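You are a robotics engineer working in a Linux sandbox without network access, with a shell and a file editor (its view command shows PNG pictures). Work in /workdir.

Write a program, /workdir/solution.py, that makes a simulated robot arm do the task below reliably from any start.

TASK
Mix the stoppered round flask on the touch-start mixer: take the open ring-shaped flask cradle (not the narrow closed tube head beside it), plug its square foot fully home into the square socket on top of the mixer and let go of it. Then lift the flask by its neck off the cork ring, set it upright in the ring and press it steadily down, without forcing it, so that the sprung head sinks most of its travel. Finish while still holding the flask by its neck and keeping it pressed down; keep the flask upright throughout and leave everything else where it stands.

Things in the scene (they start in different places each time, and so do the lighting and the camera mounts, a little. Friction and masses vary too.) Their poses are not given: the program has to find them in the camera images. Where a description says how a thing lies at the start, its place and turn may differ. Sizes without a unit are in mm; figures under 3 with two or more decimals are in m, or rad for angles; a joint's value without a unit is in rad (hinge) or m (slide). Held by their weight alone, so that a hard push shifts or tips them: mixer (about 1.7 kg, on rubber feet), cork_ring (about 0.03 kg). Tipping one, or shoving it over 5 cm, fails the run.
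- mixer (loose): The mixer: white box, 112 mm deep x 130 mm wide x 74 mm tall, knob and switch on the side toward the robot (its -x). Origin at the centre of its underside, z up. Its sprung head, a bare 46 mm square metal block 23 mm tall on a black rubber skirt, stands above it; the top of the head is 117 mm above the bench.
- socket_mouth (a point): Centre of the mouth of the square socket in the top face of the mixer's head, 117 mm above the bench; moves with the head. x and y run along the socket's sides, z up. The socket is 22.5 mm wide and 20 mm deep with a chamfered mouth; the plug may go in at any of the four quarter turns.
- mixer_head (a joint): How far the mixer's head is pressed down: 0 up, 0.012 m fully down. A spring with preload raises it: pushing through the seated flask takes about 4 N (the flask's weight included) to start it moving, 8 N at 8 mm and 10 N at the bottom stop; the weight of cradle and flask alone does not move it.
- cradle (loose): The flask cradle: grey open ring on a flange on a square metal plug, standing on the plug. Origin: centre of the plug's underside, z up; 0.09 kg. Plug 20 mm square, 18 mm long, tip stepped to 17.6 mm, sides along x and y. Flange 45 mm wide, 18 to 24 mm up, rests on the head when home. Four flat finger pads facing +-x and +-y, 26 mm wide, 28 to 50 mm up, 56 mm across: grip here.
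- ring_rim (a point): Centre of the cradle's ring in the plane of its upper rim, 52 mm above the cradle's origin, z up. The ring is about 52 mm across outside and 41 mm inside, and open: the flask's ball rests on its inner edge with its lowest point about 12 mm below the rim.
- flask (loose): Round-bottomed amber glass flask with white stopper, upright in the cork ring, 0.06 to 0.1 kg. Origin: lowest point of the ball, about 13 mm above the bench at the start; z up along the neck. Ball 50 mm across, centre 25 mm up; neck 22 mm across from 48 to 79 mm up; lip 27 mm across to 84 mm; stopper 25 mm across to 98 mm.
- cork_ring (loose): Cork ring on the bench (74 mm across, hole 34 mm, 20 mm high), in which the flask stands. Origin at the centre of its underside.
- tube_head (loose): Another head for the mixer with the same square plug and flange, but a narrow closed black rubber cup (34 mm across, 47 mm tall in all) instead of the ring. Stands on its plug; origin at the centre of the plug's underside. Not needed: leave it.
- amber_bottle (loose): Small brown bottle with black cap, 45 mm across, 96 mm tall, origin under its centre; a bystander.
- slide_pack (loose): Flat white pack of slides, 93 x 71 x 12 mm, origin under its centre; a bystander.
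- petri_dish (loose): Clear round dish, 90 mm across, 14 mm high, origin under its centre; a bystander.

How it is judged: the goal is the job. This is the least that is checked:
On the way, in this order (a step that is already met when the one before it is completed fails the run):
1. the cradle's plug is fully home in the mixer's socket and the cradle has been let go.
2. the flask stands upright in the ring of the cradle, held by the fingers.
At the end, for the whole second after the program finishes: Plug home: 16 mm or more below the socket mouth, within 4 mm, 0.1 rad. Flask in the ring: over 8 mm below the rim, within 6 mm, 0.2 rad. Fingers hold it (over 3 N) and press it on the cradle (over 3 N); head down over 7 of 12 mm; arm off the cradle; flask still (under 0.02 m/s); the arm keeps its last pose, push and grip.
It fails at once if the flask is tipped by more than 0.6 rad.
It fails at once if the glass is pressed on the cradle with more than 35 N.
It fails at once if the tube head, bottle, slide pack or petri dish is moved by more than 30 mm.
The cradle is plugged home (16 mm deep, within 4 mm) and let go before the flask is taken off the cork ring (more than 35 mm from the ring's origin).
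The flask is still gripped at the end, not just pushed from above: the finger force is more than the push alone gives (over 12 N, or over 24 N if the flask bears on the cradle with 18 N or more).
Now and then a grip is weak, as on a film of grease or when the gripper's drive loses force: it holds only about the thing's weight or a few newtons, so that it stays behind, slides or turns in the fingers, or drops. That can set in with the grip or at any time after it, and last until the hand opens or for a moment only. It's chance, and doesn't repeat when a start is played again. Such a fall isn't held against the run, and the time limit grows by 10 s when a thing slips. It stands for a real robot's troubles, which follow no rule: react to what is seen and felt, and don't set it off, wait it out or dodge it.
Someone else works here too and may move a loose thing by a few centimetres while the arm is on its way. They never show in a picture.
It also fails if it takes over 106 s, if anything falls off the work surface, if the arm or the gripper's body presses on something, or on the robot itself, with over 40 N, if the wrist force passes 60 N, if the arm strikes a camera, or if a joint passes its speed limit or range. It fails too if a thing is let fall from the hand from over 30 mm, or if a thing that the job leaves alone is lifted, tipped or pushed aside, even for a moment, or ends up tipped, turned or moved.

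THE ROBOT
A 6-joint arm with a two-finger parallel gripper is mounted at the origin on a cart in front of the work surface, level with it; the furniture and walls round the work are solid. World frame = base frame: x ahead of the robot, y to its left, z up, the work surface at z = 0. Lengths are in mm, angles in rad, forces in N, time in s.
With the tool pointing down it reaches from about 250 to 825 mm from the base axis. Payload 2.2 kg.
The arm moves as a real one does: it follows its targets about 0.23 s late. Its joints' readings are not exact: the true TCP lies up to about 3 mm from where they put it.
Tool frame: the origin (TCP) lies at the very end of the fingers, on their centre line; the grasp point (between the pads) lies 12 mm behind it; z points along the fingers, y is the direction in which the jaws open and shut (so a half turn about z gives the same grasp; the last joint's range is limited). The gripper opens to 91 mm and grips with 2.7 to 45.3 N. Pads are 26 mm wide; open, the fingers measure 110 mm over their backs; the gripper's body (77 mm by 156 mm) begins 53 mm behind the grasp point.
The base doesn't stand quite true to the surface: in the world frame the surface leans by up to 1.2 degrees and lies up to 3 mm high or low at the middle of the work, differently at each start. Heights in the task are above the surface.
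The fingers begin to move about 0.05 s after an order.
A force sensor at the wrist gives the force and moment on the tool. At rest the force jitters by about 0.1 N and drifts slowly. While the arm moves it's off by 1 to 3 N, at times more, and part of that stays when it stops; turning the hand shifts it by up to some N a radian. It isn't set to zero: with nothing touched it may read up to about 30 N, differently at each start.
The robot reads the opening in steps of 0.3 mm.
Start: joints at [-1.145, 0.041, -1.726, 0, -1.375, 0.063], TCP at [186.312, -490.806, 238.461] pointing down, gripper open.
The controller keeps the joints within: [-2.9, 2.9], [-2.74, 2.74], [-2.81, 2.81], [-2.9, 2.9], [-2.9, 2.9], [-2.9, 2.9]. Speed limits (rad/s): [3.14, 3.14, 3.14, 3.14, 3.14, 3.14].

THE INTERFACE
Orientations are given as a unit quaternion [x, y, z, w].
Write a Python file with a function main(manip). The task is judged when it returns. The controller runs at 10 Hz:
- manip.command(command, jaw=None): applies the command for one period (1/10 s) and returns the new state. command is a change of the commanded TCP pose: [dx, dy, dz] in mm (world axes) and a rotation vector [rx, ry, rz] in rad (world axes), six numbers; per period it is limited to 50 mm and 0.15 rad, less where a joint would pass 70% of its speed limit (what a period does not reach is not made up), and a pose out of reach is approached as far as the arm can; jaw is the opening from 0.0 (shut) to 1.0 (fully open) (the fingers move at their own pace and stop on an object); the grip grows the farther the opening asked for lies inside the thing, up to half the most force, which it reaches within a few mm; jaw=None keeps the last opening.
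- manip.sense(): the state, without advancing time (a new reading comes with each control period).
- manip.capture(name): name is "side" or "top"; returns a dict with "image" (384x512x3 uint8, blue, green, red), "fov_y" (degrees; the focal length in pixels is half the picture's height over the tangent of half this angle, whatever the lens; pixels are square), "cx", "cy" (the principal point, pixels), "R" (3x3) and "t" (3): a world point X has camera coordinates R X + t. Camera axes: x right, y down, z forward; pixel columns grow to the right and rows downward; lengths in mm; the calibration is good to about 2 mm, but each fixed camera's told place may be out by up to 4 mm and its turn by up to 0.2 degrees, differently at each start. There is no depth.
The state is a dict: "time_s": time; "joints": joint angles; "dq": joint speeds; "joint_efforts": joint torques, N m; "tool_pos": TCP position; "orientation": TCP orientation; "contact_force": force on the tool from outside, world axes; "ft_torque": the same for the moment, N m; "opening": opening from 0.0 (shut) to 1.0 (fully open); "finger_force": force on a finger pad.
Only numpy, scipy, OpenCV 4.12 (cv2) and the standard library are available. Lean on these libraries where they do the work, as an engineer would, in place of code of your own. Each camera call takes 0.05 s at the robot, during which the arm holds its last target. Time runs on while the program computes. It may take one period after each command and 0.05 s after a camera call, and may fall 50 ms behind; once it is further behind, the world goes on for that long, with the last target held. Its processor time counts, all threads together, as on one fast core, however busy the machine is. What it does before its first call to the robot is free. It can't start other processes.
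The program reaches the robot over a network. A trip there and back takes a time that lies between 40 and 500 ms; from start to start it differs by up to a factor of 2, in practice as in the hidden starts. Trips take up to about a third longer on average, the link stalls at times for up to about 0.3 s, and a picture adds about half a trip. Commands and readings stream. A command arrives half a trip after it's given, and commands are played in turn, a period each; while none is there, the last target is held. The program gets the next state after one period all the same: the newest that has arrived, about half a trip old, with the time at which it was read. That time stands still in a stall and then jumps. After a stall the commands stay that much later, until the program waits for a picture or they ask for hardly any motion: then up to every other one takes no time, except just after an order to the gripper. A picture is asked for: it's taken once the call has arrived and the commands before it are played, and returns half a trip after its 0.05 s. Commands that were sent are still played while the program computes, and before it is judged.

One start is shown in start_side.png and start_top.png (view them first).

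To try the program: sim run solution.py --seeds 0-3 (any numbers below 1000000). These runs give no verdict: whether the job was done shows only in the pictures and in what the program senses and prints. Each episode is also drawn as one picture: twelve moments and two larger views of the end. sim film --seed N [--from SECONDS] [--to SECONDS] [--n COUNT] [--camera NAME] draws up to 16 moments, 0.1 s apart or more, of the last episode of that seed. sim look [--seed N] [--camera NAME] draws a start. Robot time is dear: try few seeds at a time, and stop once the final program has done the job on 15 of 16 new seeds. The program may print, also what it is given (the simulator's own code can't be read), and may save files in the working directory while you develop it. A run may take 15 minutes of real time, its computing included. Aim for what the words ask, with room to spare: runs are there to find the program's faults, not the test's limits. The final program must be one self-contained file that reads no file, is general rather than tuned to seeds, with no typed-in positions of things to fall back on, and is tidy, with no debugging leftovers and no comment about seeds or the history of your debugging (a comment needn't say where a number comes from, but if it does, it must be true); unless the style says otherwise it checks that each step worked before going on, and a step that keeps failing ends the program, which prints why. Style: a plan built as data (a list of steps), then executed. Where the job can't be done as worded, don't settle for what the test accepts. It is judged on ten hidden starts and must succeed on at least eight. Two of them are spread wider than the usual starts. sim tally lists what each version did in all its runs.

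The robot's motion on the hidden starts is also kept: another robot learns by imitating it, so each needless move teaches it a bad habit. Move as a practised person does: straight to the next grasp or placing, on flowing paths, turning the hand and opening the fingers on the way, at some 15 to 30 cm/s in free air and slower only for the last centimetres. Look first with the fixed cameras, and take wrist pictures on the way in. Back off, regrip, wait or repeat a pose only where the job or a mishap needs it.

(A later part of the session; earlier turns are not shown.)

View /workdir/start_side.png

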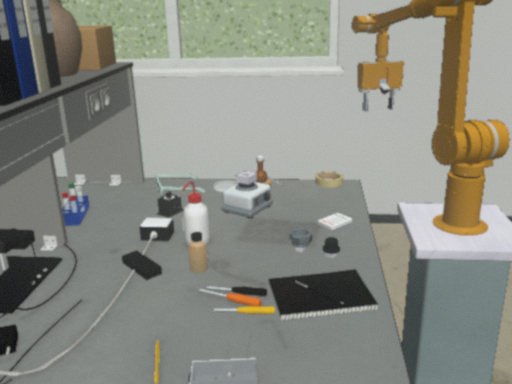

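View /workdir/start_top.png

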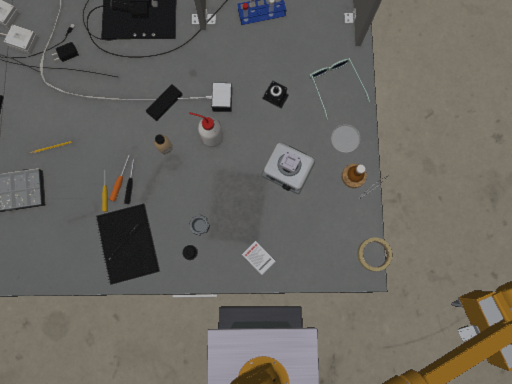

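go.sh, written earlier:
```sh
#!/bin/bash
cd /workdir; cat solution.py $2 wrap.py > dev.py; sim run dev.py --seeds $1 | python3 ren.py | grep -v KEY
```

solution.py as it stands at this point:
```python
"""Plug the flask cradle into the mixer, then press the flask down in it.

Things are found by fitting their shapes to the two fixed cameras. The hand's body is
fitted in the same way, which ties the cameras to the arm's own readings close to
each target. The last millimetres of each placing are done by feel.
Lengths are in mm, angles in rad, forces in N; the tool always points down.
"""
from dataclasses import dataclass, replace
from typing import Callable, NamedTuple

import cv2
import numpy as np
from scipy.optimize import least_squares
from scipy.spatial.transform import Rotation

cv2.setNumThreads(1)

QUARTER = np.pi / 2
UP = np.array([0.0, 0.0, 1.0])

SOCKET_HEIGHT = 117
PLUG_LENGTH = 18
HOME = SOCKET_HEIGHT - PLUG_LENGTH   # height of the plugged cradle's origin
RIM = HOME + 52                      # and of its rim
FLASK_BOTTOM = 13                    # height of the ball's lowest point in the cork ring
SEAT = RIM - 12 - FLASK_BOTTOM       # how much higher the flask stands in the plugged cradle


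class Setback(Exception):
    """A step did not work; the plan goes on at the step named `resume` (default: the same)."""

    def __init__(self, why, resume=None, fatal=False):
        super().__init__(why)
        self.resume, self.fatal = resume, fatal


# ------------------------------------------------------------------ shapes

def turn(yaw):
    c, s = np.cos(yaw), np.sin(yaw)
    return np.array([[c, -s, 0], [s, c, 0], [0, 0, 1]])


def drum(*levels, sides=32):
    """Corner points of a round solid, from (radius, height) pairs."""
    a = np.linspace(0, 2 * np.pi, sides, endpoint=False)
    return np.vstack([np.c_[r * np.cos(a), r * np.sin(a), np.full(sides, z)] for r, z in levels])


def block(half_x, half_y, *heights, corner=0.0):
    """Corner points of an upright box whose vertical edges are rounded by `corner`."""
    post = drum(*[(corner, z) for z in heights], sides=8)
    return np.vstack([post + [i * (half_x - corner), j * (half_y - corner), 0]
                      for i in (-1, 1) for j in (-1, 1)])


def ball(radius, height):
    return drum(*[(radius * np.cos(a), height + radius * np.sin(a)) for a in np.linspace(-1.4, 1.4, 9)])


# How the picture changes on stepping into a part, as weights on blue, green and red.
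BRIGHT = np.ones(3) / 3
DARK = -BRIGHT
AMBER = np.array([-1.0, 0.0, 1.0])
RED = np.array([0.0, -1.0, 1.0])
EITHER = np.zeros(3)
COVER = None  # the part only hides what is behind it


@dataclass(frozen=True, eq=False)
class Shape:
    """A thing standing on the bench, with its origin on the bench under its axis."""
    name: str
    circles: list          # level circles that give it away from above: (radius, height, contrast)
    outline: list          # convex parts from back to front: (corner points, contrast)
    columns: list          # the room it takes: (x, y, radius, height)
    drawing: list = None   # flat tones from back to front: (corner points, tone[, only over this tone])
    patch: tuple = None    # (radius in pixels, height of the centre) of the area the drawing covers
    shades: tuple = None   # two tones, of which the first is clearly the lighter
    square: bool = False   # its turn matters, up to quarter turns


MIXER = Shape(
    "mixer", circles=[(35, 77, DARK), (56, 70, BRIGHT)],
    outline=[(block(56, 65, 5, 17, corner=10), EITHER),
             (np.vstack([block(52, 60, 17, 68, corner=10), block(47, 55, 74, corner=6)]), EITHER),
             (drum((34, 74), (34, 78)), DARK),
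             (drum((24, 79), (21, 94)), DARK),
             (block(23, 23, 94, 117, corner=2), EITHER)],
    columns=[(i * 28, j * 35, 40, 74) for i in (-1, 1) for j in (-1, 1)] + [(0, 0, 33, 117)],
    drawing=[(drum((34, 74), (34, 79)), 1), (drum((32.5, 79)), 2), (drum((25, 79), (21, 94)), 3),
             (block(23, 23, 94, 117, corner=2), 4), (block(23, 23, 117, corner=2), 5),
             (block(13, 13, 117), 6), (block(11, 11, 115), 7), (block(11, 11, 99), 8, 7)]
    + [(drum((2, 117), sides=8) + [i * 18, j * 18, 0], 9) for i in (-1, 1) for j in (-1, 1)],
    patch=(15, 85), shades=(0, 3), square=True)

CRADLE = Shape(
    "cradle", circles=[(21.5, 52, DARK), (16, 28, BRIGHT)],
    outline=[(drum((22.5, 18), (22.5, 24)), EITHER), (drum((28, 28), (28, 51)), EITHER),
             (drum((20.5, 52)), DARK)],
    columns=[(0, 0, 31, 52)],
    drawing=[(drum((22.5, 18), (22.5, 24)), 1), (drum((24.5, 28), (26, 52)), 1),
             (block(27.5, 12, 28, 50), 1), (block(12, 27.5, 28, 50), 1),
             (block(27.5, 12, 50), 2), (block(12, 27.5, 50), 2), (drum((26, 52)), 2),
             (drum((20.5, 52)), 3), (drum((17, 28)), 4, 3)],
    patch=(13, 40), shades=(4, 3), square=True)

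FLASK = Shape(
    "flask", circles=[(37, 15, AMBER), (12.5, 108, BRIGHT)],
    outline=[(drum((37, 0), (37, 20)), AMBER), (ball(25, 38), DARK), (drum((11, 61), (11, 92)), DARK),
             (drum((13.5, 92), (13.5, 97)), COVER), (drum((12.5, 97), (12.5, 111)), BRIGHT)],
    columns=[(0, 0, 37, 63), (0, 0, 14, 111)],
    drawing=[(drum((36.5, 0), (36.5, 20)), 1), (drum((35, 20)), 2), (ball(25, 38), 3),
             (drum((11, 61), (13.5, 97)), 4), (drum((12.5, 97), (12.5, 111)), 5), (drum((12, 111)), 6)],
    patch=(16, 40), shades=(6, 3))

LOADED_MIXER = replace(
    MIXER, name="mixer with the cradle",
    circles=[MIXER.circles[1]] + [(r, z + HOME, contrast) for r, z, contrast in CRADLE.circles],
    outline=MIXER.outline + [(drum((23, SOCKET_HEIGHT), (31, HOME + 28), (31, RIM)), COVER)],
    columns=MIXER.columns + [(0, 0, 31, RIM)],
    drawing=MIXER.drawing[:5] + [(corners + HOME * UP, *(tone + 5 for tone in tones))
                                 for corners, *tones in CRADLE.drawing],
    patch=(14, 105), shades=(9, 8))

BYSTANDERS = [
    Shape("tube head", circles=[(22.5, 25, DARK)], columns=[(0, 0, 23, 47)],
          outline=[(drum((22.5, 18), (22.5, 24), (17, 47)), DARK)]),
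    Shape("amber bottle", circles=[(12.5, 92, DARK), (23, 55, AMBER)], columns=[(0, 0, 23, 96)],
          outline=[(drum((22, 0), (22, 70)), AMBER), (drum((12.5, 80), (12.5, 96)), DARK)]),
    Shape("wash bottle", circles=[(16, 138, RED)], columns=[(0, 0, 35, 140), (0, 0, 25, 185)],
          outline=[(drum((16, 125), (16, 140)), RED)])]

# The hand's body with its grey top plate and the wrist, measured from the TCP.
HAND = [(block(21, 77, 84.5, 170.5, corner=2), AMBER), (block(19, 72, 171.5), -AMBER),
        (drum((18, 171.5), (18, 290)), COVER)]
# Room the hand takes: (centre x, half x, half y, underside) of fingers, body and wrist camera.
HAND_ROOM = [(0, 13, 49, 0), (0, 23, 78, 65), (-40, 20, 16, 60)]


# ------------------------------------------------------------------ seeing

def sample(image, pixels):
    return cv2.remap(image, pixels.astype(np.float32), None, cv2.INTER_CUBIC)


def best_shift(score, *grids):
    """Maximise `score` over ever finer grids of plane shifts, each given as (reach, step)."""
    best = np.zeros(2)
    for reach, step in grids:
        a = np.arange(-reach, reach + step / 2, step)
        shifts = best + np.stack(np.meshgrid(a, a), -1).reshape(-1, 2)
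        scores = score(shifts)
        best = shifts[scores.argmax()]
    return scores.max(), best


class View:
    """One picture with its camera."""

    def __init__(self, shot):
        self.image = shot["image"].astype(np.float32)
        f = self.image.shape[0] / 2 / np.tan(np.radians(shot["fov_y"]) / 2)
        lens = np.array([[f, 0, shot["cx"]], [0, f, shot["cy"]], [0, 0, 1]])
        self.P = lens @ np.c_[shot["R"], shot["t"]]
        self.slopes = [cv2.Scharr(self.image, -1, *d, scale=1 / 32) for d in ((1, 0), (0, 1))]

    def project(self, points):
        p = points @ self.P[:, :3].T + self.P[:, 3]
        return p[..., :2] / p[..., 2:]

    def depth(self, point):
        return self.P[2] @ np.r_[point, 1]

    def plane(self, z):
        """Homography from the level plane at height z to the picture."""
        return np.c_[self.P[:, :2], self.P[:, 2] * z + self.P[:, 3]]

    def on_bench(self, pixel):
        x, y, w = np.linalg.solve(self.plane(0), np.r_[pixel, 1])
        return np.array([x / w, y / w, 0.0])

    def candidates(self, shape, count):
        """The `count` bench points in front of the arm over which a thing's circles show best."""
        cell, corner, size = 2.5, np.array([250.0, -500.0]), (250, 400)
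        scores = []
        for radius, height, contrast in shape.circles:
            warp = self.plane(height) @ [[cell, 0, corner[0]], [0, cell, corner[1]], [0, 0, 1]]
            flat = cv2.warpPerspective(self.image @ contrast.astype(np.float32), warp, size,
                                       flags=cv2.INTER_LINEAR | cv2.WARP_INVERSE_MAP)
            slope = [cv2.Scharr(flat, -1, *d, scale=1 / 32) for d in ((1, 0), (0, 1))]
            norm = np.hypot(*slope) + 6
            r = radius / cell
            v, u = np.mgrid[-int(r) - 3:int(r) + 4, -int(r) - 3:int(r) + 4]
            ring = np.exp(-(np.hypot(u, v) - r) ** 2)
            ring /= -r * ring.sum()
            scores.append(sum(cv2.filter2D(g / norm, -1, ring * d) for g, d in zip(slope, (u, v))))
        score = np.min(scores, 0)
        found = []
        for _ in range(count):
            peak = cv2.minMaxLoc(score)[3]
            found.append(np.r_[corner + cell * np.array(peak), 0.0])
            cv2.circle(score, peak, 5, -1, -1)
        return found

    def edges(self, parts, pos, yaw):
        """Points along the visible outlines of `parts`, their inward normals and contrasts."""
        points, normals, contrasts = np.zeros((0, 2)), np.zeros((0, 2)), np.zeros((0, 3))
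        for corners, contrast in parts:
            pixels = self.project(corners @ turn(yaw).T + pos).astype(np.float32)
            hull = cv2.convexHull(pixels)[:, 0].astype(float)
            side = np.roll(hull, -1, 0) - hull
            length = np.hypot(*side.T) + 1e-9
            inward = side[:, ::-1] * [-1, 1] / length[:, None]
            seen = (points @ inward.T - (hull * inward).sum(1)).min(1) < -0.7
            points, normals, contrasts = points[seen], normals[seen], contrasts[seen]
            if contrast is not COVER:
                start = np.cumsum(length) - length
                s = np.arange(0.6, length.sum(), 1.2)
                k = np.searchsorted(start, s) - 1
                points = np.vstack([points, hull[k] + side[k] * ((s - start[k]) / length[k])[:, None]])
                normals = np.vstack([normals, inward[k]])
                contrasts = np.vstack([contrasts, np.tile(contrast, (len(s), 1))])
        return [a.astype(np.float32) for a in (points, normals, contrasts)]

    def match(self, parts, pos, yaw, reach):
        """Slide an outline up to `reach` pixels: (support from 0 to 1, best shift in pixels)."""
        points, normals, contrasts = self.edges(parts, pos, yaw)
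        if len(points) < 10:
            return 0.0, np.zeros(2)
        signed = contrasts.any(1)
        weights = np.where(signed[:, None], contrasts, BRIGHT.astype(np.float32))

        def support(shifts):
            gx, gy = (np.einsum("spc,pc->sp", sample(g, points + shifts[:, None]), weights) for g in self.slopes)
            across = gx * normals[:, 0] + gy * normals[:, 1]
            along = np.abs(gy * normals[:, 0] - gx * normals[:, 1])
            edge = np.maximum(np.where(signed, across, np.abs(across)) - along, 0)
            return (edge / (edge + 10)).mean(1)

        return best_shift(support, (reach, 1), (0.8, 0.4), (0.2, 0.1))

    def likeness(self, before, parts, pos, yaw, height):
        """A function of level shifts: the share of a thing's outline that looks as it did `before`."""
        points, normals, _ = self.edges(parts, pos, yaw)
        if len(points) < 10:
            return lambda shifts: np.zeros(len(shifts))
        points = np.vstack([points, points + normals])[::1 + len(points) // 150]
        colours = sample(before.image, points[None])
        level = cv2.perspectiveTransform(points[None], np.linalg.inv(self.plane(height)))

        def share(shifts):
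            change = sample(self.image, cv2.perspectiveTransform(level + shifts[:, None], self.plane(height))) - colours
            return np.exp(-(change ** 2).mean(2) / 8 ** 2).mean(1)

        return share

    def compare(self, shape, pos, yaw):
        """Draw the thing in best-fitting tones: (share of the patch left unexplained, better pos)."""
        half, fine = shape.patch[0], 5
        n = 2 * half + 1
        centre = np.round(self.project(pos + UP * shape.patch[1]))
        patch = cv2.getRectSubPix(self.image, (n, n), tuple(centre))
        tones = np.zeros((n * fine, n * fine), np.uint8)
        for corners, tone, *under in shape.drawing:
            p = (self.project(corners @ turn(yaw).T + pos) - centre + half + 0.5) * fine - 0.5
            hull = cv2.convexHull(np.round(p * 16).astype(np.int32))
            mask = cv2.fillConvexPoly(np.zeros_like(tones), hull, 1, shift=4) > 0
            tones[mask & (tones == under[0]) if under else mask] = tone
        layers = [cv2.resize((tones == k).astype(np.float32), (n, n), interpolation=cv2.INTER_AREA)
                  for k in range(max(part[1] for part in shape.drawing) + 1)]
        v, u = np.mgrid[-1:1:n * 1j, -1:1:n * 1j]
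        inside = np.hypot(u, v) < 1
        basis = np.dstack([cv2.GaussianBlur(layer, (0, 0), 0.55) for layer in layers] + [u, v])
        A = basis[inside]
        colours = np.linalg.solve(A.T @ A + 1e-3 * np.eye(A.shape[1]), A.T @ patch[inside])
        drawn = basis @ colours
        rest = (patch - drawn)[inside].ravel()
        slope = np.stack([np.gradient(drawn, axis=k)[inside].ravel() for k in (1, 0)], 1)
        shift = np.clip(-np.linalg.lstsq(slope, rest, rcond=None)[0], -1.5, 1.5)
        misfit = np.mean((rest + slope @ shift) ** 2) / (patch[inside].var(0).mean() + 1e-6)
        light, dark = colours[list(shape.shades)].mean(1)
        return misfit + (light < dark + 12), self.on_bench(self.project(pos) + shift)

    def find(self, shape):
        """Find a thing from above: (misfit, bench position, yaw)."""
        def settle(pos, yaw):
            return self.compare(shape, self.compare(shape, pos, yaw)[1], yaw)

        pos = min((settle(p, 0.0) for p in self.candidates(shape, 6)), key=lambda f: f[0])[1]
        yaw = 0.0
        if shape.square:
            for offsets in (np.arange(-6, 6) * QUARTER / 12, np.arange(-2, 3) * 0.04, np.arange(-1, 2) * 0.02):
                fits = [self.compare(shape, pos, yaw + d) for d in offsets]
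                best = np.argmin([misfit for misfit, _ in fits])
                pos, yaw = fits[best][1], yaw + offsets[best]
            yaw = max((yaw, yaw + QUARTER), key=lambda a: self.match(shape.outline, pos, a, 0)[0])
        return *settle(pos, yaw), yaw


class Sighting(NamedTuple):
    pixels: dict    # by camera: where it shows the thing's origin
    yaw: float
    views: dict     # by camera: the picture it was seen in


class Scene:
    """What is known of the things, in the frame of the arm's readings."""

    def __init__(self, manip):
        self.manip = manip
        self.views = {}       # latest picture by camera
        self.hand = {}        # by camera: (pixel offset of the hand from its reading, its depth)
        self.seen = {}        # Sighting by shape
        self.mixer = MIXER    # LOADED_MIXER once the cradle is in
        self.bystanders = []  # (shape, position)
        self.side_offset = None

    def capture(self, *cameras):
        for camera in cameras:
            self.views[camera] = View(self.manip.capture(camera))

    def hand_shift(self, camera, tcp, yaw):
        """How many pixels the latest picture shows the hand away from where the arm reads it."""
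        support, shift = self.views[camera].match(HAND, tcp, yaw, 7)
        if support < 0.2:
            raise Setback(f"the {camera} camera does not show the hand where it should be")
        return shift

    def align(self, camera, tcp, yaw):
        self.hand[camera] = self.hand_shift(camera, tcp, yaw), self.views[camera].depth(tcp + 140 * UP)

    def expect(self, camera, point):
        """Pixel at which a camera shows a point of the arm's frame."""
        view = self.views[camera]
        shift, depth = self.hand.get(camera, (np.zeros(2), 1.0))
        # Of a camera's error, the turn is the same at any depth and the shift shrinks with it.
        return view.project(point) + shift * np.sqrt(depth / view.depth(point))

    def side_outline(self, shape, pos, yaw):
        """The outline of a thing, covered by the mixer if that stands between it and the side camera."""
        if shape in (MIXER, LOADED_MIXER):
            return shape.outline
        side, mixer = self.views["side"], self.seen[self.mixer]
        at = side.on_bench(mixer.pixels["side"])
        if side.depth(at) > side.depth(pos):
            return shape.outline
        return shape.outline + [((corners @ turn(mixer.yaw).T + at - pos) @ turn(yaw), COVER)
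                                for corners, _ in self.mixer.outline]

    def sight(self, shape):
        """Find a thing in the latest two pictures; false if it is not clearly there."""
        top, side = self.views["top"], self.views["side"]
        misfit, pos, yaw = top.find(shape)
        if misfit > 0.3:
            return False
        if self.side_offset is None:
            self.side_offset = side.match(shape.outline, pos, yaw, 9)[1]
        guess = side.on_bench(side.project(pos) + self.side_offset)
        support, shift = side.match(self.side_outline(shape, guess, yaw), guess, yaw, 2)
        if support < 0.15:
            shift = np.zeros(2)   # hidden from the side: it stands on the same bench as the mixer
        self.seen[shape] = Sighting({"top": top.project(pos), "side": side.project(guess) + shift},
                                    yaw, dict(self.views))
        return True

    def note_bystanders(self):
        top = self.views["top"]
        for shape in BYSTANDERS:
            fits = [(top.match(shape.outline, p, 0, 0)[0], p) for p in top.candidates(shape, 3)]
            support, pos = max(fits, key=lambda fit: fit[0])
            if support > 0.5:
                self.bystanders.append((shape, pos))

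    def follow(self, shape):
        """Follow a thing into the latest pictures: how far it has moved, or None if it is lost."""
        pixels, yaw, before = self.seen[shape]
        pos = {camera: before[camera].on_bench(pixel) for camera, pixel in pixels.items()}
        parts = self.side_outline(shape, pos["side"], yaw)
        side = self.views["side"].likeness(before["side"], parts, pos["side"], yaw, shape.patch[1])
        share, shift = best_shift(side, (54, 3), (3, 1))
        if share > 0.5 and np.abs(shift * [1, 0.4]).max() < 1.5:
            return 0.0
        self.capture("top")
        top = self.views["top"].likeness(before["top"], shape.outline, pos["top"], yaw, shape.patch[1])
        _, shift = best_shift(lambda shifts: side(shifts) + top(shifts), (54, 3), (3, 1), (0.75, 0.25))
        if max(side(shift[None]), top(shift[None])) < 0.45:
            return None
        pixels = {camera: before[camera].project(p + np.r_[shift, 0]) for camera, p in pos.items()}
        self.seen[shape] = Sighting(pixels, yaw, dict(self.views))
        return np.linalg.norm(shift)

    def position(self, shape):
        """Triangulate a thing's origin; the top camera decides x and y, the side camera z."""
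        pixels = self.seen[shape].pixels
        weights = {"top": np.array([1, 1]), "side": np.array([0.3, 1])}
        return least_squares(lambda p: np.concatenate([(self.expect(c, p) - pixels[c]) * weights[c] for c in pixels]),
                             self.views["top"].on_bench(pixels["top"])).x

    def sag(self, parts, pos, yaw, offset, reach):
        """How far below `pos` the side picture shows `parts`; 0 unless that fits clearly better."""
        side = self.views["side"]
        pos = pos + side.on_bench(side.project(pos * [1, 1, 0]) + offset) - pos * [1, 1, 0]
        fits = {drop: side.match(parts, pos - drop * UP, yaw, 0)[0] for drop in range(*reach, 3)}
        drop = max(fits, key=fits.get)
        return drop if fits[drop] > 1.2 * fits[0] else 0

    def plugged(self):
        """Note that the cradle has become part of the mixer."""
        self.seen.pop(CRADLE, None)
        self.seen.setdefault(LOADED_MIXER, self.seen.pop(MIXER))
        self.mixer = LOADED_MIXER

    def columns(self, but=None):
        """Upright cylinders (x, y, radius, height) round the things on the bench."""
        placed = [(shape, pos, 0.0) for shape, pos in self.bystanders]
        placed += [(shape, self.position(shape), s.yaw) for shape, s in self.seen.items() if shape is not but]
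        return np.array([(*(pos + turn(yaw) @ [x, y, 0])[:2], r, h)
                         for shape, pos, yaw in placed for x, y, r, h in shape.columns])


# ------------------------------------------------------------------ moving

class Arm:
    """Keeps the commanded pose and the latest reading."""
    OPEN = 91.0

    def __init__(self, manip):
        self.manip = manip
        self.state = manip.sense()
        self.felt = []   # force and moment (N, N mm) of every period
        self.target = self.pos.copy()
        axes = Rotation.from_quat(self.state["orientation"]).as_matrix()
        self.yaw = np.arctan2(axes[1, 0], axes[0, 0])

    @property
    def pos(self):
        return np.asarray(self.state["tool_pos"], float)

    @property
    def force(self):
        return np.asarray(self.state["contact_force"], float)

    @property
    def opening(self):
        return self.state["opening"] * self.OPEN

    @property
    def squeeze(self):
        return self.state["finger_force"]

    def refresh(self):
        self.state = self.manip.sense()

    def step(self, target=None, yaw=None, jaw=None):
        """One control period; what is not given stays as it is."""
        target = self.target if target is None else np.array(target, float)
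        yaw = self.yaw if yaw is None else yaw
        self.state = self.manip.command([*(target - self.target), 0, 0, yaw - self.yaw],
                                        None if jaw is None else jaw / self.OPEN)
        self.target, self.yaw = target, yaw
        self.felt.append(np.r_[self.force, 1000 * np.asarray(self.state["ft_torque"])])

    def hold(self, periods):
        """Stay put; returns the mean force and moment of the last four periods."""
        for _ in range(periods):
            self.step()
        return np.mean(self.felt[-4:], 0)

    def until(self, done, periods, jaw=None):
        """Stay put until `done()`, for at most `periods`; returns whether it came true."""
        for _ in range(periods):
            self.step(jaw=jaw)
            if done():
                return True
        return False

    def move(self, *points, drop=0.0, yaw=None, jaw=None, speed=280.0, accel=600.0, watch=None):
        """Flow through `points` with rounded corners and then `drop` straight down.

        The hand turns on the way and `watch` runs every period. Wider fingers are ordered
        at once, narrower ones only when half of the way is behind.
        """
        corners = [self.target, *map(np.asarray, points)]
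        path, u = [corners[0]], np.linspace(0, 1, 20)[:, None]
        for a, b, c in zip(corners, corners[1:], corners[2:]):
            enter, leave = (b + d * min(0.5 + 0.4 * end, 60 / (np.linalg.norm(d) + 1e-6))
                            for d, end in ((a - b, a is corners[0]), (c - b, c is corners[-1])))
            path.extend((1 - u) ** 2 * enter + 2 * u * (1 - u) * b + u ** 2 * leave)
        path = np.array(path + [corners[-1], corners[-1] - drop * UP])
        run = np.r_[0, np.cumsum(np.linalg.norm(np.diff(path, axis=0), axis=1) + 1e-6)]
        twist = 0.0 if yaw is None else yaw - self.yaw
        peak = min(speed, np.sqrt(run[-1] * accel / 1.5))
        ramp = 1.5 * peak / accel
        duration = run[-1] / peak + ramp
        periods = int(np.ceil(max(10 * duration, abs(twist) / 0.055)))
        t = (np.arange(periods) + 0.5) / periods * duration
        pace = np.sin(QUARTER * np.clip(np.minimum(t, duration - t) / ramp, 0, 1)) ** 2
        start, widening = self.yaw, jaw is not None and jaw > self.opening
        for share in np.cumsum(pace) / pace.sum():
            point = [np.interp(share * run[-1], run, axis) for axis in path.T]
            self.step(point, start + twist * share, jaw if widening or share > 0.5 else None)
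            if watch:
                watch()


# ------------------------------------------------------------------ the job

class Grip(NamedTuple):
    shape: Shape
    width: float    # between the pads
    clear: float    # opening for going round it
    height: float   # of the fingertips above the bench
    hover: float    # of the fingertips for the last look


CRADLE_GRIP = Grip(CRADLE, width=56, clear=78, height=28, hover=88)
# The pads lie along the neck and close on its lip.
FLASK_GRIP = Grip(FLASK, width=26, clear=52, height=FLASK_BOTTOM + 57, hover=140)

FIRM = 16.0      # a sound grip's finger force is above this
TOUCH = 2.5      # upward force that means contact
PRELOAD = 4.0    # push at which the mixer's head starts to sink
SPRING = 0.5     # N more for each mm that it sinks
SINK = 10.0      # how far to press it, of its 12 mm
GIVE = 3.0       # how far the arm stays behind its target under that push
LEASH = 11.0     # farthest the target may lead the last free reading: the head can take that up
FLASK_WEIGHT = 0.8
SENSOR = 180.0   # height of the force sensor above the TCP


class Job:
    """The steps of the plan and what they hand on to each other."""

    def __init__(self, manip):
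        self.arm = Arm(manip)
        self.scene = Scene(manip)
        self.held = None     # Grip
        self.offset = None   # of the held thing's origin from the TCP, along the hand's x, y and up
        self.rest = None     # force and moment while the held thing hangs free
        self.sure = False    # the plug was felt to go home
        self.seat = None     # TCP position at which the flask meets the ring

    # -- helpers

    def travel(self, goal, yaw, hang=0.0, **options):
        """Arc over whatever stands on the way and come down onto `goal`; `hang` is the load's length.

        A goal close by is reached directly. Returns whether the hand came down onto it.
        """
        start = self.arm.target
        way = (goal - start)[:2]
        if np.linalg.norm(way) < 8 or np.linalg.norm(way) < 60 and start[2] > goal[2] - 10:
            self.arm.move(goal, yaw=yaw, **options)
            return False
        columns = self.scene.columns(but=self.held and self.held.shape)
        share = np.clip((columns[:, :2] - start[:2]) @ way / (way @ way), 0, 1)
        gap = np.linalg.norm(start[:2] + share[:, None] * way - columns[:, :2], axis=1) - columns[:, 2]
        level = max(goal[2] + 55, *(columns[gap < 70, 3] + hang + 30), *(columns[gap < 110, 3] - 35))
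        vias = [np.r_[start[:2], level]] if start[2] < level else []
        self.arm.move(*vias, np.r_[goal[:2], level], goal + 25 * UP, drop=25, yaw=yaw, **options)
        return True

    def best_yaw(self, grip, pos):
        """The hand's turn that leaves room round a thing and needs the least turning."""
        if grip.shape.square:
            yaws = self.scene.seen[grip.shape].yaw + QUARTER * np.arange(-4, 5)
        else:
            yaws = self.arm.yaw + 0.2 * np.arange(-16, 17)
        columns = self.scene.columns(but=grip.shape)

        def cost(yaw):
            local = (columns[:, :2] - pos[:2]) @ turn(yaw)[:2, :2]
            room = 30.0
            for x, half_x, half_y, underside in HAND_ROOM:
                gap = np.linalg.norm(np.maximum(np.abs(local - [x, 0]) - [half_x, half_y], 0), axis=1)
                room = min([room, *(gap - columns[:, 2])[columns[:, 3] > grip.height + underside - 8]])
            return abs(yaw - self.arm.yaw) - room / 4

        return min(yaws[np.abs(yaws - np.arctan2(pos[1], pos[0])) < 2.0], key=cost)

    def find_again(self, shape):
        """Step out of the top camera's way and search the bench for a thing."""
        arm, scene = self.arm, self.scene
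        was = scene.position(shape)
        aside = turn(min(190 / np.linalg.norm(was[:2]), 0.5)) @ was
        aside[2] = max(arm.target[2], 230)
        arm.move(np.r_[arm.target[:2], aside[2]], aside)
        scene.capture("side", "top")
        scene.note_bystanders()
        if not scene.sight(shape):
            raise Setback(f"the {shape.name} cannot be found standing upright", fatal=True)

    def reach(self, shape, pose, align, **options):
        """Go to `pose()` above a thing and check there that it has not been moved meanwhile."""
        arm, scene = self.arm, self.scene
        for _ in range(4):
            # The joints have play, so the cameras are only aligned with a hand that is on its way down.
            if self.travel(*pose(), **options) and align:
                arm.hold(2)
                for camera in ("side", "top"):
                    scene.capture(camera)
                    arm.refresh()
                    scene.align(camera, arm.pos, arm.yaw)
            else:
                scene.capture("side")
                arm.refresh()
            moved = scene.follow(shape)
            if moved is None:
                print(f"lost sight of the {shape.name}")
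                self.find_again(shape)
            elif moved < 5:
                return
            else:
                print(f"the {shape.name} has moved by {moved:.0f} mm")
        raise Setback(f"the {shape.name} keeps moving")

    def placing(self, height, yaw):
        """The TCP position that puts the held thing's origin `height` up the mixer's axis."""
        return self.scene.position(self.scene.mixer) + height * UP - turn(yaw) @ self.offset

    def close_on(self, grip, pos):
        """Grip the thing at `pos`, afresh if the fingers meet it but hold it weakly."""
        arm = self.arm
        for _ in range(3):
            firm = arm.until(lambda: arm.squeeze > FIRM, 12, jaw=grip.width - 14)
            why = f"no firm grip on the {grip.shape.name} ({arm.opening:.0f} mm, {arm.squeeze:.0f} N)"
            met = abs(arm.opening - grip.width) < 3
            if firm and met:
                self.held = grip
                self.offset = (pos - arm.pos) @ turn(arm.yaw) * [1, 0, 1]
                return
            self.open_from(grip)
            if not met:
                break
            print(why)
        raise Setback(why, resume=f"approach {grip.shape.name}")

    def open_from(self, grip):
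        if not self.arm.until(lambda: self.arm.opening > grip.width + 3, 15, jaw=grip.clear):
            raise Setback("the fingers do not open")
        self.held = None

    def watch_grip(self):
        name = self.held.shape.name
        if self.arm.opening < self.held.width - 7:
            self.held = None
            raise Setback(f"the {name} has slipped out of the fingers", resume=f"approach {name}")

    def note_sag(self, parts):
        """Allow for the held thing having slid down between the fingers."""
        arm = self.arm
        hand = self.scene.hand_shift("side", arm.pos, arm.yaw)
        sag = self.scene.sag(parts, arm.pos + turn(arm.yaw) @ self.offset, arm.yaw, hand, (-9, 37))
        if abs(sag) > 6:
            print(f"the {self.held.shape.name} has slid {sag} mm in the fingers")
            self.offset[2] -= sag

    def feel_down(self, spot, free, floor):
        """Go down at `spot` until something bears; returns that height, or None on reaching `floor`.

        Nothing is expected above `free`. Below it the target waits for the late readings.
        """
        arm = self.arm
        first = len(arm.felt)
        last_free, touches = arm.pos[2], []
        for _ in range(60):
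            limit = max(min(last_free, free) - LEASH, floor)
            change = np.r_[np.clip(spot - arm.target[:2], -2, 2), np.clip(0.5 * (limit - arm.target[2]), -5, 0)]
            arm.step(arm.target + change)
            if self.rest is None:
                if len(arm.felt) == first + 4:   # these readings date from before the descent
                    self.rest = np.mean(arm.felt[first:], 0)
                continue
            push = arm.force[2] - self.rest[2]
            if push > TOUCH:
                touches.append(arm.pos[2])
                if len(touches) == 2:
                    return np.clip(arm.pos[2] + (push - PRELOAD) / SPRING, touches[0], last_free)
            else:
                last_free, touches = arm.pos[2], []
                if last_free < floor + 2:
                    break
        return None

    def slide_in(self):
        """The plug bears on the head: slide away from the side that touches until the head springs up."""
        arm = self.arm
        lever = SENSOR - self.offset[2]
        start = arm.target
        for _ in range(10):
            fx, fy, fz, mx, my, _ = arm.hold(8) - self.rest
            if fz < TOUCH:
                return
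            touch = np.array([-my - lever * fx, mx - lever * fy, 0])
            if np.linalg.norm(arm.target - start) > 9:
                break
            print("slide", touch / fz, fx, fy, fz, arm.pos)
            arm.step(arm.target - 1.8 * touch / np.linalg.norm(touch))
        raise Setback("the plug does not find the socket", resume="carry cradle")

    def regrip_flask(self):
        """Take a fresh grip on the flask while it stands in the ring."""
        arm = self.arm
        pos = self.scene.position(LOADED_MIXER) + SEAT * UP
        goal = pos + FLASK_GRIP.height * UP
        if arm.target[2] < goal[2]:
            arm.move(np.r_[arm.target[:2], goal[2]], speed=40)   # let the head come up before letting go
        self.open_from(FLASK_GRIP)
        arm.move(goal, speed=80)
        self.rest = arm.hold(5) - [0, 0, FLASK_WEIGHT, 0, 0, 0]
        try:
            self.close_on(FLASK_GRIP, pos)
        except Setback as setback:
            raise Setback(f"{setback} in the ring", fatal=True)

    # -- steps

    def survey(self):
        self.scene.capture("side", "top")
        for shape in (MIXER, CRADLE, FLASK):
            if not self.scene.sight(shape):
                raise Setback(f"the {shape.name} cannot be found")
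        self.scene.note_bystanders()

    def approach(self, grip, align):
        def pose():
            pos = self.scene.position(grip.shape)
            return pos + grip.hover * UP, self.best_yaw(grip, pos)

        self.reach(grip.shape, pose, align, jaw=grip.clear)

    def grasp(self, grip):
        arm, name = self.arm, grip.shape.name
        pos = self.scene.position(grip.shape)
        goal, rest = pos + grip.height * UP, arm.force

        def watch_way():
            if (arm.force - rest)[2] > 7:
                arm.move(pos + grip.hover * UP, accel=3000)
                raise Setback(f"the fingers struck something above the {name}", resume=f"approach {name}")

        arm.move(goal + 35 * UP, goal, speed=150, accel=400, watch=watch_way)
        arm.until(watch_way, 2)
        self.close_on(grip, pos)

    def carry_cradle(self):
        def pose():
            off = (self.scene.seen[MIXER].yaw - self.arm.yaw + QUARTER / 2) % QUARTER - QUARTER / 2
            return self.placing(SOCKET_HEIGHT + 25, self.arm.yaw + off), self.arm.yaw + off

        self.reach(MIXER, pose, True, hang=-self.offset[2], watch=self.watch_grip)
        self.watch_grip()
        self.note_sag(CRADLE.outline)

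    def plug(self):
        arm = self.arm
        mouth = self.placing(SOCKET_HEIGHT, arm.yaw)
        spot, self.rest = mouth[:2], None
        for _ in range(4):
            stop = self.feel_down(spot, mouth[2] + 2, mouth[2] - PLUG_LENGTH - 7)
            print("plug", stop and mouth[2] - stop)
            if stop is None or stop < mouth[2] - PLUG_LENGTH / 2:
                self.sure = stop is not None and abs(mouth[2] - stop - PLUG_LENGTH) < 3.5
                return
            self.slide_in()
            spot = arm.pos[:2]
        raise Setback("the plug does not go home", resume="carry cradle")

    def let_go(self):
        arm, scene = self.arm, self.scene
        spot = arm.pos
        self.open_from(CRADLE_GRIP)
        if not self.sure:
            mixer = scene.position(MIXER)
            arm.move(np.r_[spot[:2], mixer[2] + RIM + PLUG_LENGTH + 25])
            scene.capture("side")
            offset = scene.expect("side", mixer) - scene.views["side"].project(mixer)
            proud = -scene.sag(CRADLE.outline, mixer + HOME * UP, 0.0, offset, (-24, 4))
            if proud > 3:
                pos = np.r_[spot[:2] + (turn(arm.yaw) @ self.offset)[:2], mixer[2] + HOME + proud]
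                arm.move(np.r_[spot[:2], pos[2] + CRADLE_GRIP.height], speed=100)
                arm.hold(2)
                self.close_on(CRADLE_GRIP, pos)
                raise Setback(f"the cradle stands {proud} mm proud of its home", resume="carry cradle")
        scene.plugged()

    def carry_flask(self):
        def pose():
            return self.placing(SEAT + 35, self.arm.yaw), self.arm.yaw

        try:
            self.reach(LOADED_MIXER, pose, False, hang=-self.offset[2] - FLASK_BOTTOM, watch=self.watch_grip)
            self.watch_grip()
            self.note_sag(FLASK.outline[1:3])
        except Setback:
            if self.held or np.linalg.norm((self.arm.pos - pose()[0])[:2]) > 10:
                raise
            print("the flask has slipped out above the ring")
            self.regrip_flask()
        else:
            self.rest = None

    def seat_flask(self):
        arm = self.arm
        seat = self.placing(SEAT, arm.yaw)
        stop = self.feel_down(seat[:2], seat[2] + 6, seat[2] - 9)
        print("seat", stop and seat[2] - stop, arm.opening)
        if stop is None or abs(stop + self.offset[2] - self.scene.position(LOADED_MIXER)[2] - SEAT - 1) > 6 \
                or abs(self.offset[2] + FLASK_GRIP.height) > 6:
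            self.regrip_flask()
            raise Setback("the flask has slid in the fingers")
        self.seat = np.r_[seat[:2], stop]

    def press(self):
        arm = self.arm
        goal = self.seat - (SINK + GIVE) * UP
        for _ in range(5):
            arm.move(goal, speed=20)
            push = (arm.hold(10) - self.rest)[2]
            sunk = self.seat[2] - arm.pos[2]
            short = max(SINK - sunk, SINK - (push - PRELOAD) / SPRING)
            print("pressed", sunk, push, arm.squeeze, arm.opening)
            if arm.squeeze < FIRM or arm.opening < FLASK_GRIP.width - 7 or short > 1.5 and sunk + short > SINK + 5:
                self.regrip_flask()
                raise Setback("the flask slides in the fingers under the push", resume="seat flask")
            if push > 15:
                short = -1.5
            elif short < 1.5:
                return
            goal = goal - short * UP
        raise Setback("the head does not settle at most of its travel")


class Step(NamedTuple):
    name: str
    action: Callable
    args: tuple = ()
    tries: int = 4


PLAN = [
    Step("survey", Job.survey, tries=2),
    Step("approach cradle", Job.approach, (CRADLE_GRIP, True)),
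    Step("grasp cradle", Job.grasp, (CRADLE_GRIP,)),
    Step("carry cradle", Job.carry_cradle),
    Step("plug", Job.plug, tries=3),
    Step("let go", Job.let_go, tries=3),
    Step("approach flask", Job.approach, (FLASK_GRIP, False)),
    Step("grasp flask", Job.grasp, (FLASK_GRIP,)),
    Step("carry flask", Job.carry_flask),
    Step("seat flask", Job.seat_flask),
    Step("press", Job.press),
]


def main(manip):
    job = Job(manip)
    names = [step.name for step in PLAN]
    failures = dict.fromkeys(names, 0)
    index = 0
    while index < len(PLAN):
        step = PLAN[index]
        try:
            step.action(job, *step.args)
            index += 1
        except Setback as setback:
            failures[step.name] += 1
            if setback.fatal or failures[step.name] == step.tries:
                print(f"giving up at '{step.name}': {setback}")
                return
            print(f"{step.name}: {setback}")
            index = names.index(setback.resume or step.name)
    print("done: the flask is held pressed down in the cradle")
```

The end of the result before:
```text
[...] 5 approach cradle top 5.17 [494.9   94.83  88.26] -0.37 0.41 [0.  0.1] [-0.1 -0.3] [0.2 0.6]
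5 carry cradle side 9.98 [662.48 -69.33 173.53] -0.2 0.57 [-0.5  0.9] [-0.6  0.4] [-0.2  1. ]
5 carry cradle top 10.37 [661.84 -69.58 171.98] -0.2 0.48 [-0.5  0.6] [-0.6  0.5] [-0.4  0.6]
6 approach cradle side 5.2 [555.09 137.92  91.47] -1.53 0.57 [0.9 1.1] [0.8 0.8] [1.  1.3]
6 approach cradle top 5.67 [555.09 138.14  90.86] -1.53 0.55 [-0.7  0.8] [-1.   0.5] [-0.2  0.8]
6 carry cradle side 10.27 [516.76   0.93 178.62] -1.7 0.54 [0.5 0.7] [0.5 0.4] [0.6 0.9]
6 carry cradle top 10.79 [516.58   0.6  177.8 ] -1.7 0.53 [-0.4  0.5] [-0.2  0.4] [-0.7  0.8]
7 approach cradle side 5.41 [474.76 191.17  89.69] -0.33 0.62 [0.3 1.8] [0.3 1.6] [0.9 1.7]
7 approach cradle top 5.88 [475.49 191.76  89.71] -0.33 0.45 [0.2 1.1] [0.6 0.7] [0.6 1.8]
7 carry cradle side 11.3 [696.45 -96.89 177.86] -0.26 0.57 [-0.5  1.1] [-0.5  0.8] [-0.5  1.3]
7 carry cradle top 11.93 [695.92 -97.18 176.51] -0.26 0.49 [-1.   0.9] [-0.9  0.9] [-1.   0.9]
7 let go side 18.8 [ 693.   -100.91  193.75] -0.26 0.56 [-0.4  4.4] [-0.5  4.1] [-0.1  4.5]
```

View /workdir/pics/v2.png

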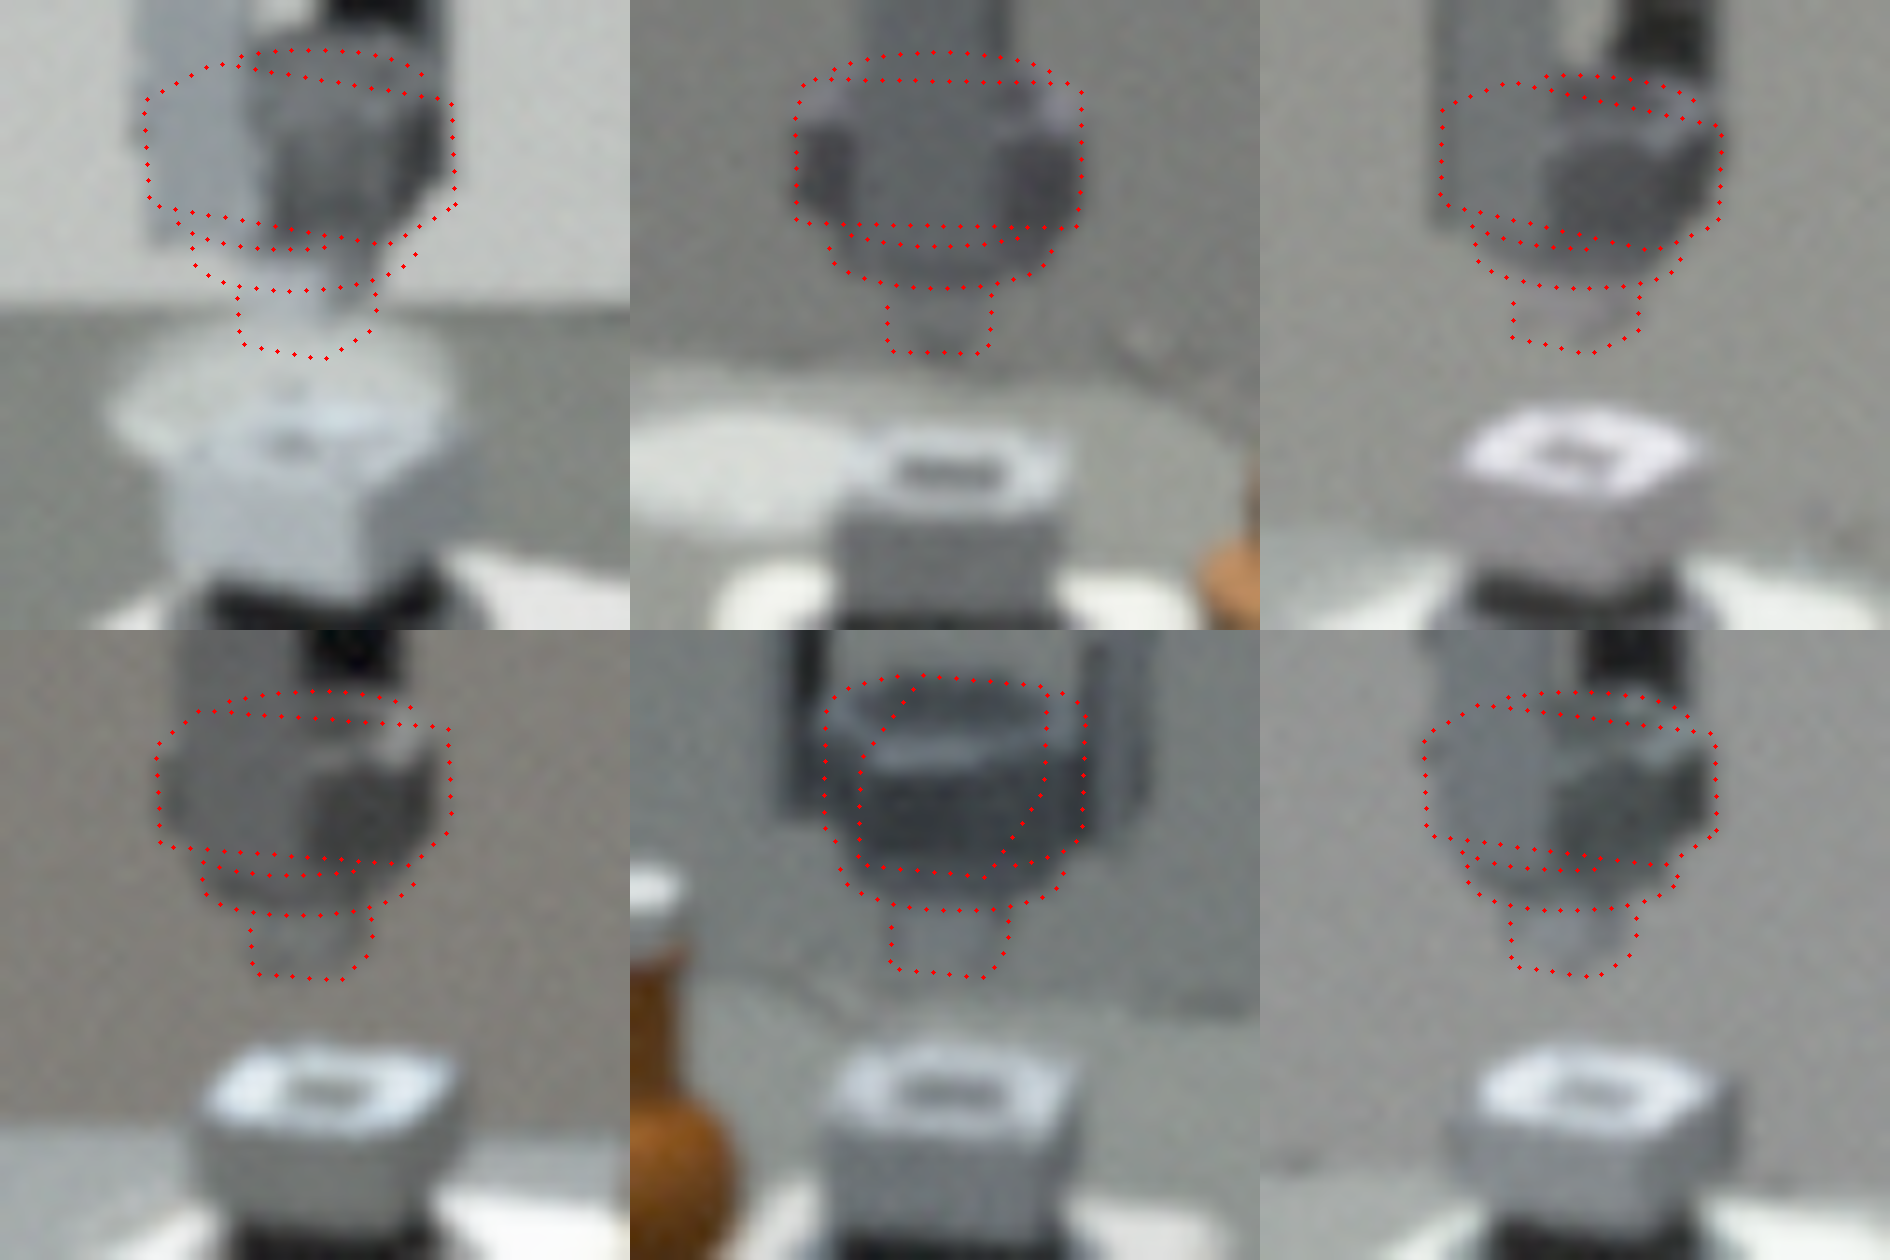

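```bash
cd /workdir; cat > t13.py <<'E'
import solution as S,pickle,numpy as np,cv2,time,sys
from scipy.optimize import least_squares
np.set_printoptions(precision=1,suppress=True,linewidth=180)
for k in map(int,sys.argv[1:]):
  log,shots=pickle.load(open('data/r%d.pkl'%k,'rb'))
  class M:
    i=0
    def capture(s,n): s.i+=1;return shots[s.i-1][2]
    def sense(s): return shots[max(s.i-1,0)][3]
  m=M();j=S.Job(m);j.survey();sc=j.scene;out=[]
  for name,sh in (('approach cradle',S.CRADLE),('carry cradle',S.MIXER)):
    m.i=[i for i,s in enumerate(shots) if s[0]==name][0]
    for c in ('side','top'):
        sc.capture(c);sc.align(c,m.sense()['tool_pos'],shots[m.i-1][4][3])
    p=sc.position(sh);px=dict(sc.seen[sh].pixels)
    out+=[p,(sc.expect('side',p)-px['side'])[0]*3]
    if sh is S.MIXER:
        v=sc.seen[sh].views['side'];X=v.on_bench(px['side'])
        out+=[v.match([(c,q if i>1 else None) for i,(c,q) in enumerate(sh.outline)],X,sc.seen[sh].yaw,0)[1]*3]
  L=[l for l in log if l[0]=='let go'][0]
  print(k,'cradle',out[0],'side says dx %.1f'%out[1],'mixer',out[2],'dx %.1f'%out[3],out[4],'net %.1f'%(out[3]-out[1]),'final',L[3]['tool_pos'][:2]-out[2][:2])
E
python3 t13.py 2 3 4 5 6 7
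```

```text
2 cradle [622.3 240.5   1.3] side says dx -0.9 mixer [643.3  31.3   3. ] dx -0.5 [0. 0.] net 0.4 final [ 0.6 -0.6]
3 cradle [610.  166.    1.2] side says dx 0.4 mixer [586.7   8.8  -1.5] dx 0.5 [ 0.9 -0.3] net 0.1 final [ 0.7 -0.5]
4 cradle [558.9 183.7   3.9] side says dx 0.5 mixer [ 625.1 -109.4    5.6] dx -1.6 [0.3 0. ] net -2.1 final [ 0.5 -0.5]
5 cradle [494.   94.8   2.3] side says dx 1.4 mixer [662.8 -70.7  -1.5] dx -1.0 [-0.3  0.6] net -2.3 final [-2.2 -1.5]
6 cradle [556.4 136.2   3.5] side says dx 0.2 mixer [515.6   2.2   5.2] dx 0.1 [1.2 0.3] net -0.0 final [ 0.9 -0.7]
7 cradle [477.2 191.9   5.3] side says dx 0.1 mixer [ 695.6 -100.3    1.4] dx -2.4 [-0.6  0.3] net -2.6 final [-2.8 -0.1]
```

```bash
cd /workdir; python3 - <<'E'
s=open('solution.py').read()
def rep(a,b):
    global s
    assert s.count(a)==1,a
    s=s.replace(a,b)
rep('''        """Triangulate a thing's origin; the top camera decides x and y, the side camera z."""
        pixels = self.seen[shape].pixels
        weights = {"top": np.array([1, 1]), "side": np.array([0.3, 1])}
        return least_squares(lambda p: np.concatenate([(self.expect(c, p) - pixels[c]) * weights[c] for c in pixels]),
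''','''        """Triangulate a thing's origin."""
        pixels = self.seen[shape].pixels
        return least_squares(lambda p: np.concatenate([self.expect(c, p) - pixels[c] for c in pixels]),
''')
rep('PLUG_LENGTH) < 3.5','PLUG_LENGTH) < 5')
rep('def travel(self, goal, yaw, hang=0.0, **options):','def travel(self, goal, yaw, drop, hang=0.0, **options):')
rep('level = max(goal[2] + 55,','level = max(goal[2] + drop + 30,')
rep('goal + 25 * UP, drop=25,','goal + drop * UP, drop=drop,')
rep('self.travel(*pose(), **options) and align','self.travel(*pose(), drop=25 if align else 0, **options) and align')
open('solution.py','w').write(s)
E
./go.sh 8-15 | grep -v drawn
```

```text
seed 8: ran (25.79 s, 0.17 s of it while the program computed)
  peaks (forces smoothed over 0.04 s; joint_speed as a share of its limit): {'wrist_N': 8.46, 'joint_speed': 0.19}; upsets: ['cradle was moved 16 mm at 4.1 s']
  printed:
    5.9 the cradle has moved by 16 mm
    14.4 plug 19.70467650580329
    22.9 seat -2.1551151460698748 25.69763469119579
    24.2 pressed 10.428179614147552 8.965761221041408 22.647839561104774 25.69763469119579
    24.2 done: the flask is held pressed down in the cradle
    survey@0.0 approach_cradle@0.9 grasp_cradle@6.8 carry_cradle@8.6 plug@11.9 let_go@14.4 approach_flask@14.9 grasp_flask@16.9 carry_flask@18.9 seat_flask@21.6 press@22.9
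seed 9: ran (26.82 s, 0.16 s of it while the program computed)
  peaks (forces smoothed over 0.04 s; joint_speed as a share of its limit): {'wrist_N': 8.26, 'joint_speed': 0.26}; upsets: ['cradle was moved 22 mm at 4.1 s']
  printed:
    6.1 the cradle has moved by 22 mm
    15.0 plug 16.691817972781394
    23.8 seat -1.9474662168532006 24.779862023653088
    25.2 pressed 10.472587755494374 9.240306066995558 22.649775091344498 24.779862023653088
    25.2 done: the flask is held pressed down in the cradle
    survey@0.0 approach_cradle@0.9 grasp_cradle@7.2 carry_cradle@9.0 plug@12.6 let_go@15.0 approach_flask@15.5 grasp_flask@17.8 carry_flask@19.8 seat_flask@22.5 press@23.8
seed 10: ran (29.02 s, 0.16 s of it while the program computed)
  peaks (forces smoothed over 0.04 s; joint_speed as a share of its limit): {'wrist_N': 9.88, 'joint_speed': 0.41}
  printed:
    12.2 plug 4.337310882963095
    13.0 slide [-15.2   5.    0. ] -0.9604218043239316 0.2804721195291293 8.356576790893634 [644.3 -38.2 135.3]
    13.9 slide [-9.7  5.3  0. ] 0.9656311648161582 0.4659381171739252 9.383144640990214 [644.1 -38.1 132.9]
    14.8 slide [-10.8   5.3   0. ] 0.6702604240493466 1.4064444356843673 10.239064760101094 [643.9 -38.9 130.9]
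    17.0 plug 19.03356494730214
    26.0 seat 4.032575630647386 24.779862023653088
    27.5 pressed 10.663233629916562 9.147054965844411 22.649841606616974 24.779862023653088
    27.5 done: the flask is held pressed down in the cradle
    survey@0.0 approach_cradle@0.8 grasp_cradle@5.5 carry_cradle@7.3 plug@10.7 let_go@17.0 approach_flask@17.4 grasp_flask@20.1 carry_flask@22.0 seat_flask@24.3 press@26.0
seed 11: ran (23.67 s, 0.14 s of it while the program computed)
  peaks (forces smoothed over 0.04 s; joint_speed as a share of its limit): {'wrist_N': 8.03, 'joint_speed': 0.29}
  printed:
    12.9 plug 17.97307833381744
    20.8 seat -2.6936242298284583 25.39171046868156
    22.1 pressed 10.414743574350325 9.038312350879785 22.638107389211655 25.39171046868156
    22.1 done: the flask is held pressed down in the cradle
    survey@0.0 approach_cradle@0.7 grasp_cradle@5.3 carry_cradle@7.0 plug@10.7 let_go@12.9 approach_flask@13.3 grasp_flask@15.1 carry_flask@17.1 seat_flask@19.5 press@20.8
seed 12: ran (24.82 s, 0.17 s of it while the program computed)
  peaks (forces smoothed over 0.04 s; joint_speed as a share of its limit): {'wrist_N': 8.05, 'joint_speed': 0.22}
  printed:
    13.0 plug 20.194950804815875
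    22.0 seat -2.4343122469309435 25.39171046868156
    23.2 pressed 10.380917878600883 8.714864020123402 22.637857496738434 25.39171046868156
    23.2 done: the flask is held pressed down in the cradle
    survey@0.0 approach_cradle@0.8 grasp_cradle@5.6 carry_cradle@7.4 plug@10.6 let_go@13.0 approach_flask@13.4 grasp_flask@15.8 carry_flask@17.7 seat_flask@20.7 press@22.0
seed 13: ran (29.58 s, 0.24 s of it while the program computed)
  peaks (forces smoothed over 0.04 s; joint_speed as a share of its limit): {'wrist_N': 7.97, 'joint_speed': 0.22}; upsets: ['cradle was moved 32 mm at 4.4 s']
  printed:
    6.7 the cradle has moved by 32 mm
    14.7 plug 4.469053774296867
    15.5 slide [-10.6  -9.7   0. ] 0.766079748849243 0.30730190636204924 5.823073454949181 [659.9  33.5 136.9]
    17.4 plug 19.62689458983226
    26.6 seat -2.4094276837121527 25.69763469119579
    27.9 pressed 10.18417613331556 8.805105452849705 22.64462985098362 25.69763469119579
    27.9 done: the flask is held pressed down in the cradle
    survey@0.0 approach_cradle@1.1 grasp_cradle@7.8 carry_cradle@9.8 plug@13.2 let_go@17.4 approach_flask@17.9 grasp_flask@20.4 carry_flask@22.4 seat_flask@25.2 press@26.6
seed 14: ran (24.52 s, 0.23 s of it while the program computed)
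  peaks (forces smoothed over 0.04 s; joint_speed as a share of its limit): {'wrist_N': 8.29, 'joint_speed': 0.26}
  printed:
    13.3 plug 16.667356346449196
    21.6 seat -2.702718998919238 25.085786246167324
    22.9 pressed 10.349690053438138 8.895302988348462 25.241723293438554 25.085786246167324
    22.9 done: the flask is held pressed down in the cradle
    survey@0.0 approach_cradle@0.9 grasp_cradle@5.6 carry_cradle@7.4 plug@11.0 let_go@13.3 approach_flask@13.7 grasp_flask@15.7 carry_flask@17.6 seat_flask@20.1 press@21.6
seed 15: ran (30.82 s, 0.27 s of it while the program computed)
  peaks (forces smoothed over 0.04 s; joint_speed as a share of its limit): {'wrist_N': 8.67, 'joint_speed': 0.18}
  printed:
    9.2 carry cradle: the cradle has slipped out of the fingers
    11.2 the cradle has moved by 6 mm
    18.4 plug 0.3923410469361386
    20.1 plug 17.847640531213457
    28.0 seat -5.025839652961139 25.69763469119579
    29.3 pressed 10.453560096733213 8.712328885964887 22.40371696650982 25.69763469119579
    29.3 done: the flask is held pressed down in the cradle
    survey@0.0 approach_cradle@0.9 grasp_cradle@6.5 carry_cradle@8.3 approach_cradle@9.2 grasp_cradle@11.9 carry_cradle@13.7 plug@17.1 let_go@20.1 approach_flask@20.5 grasp_flask@22.5 carry_flask@24.4 seat_flask@26.8 press@28.0
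8 run
```

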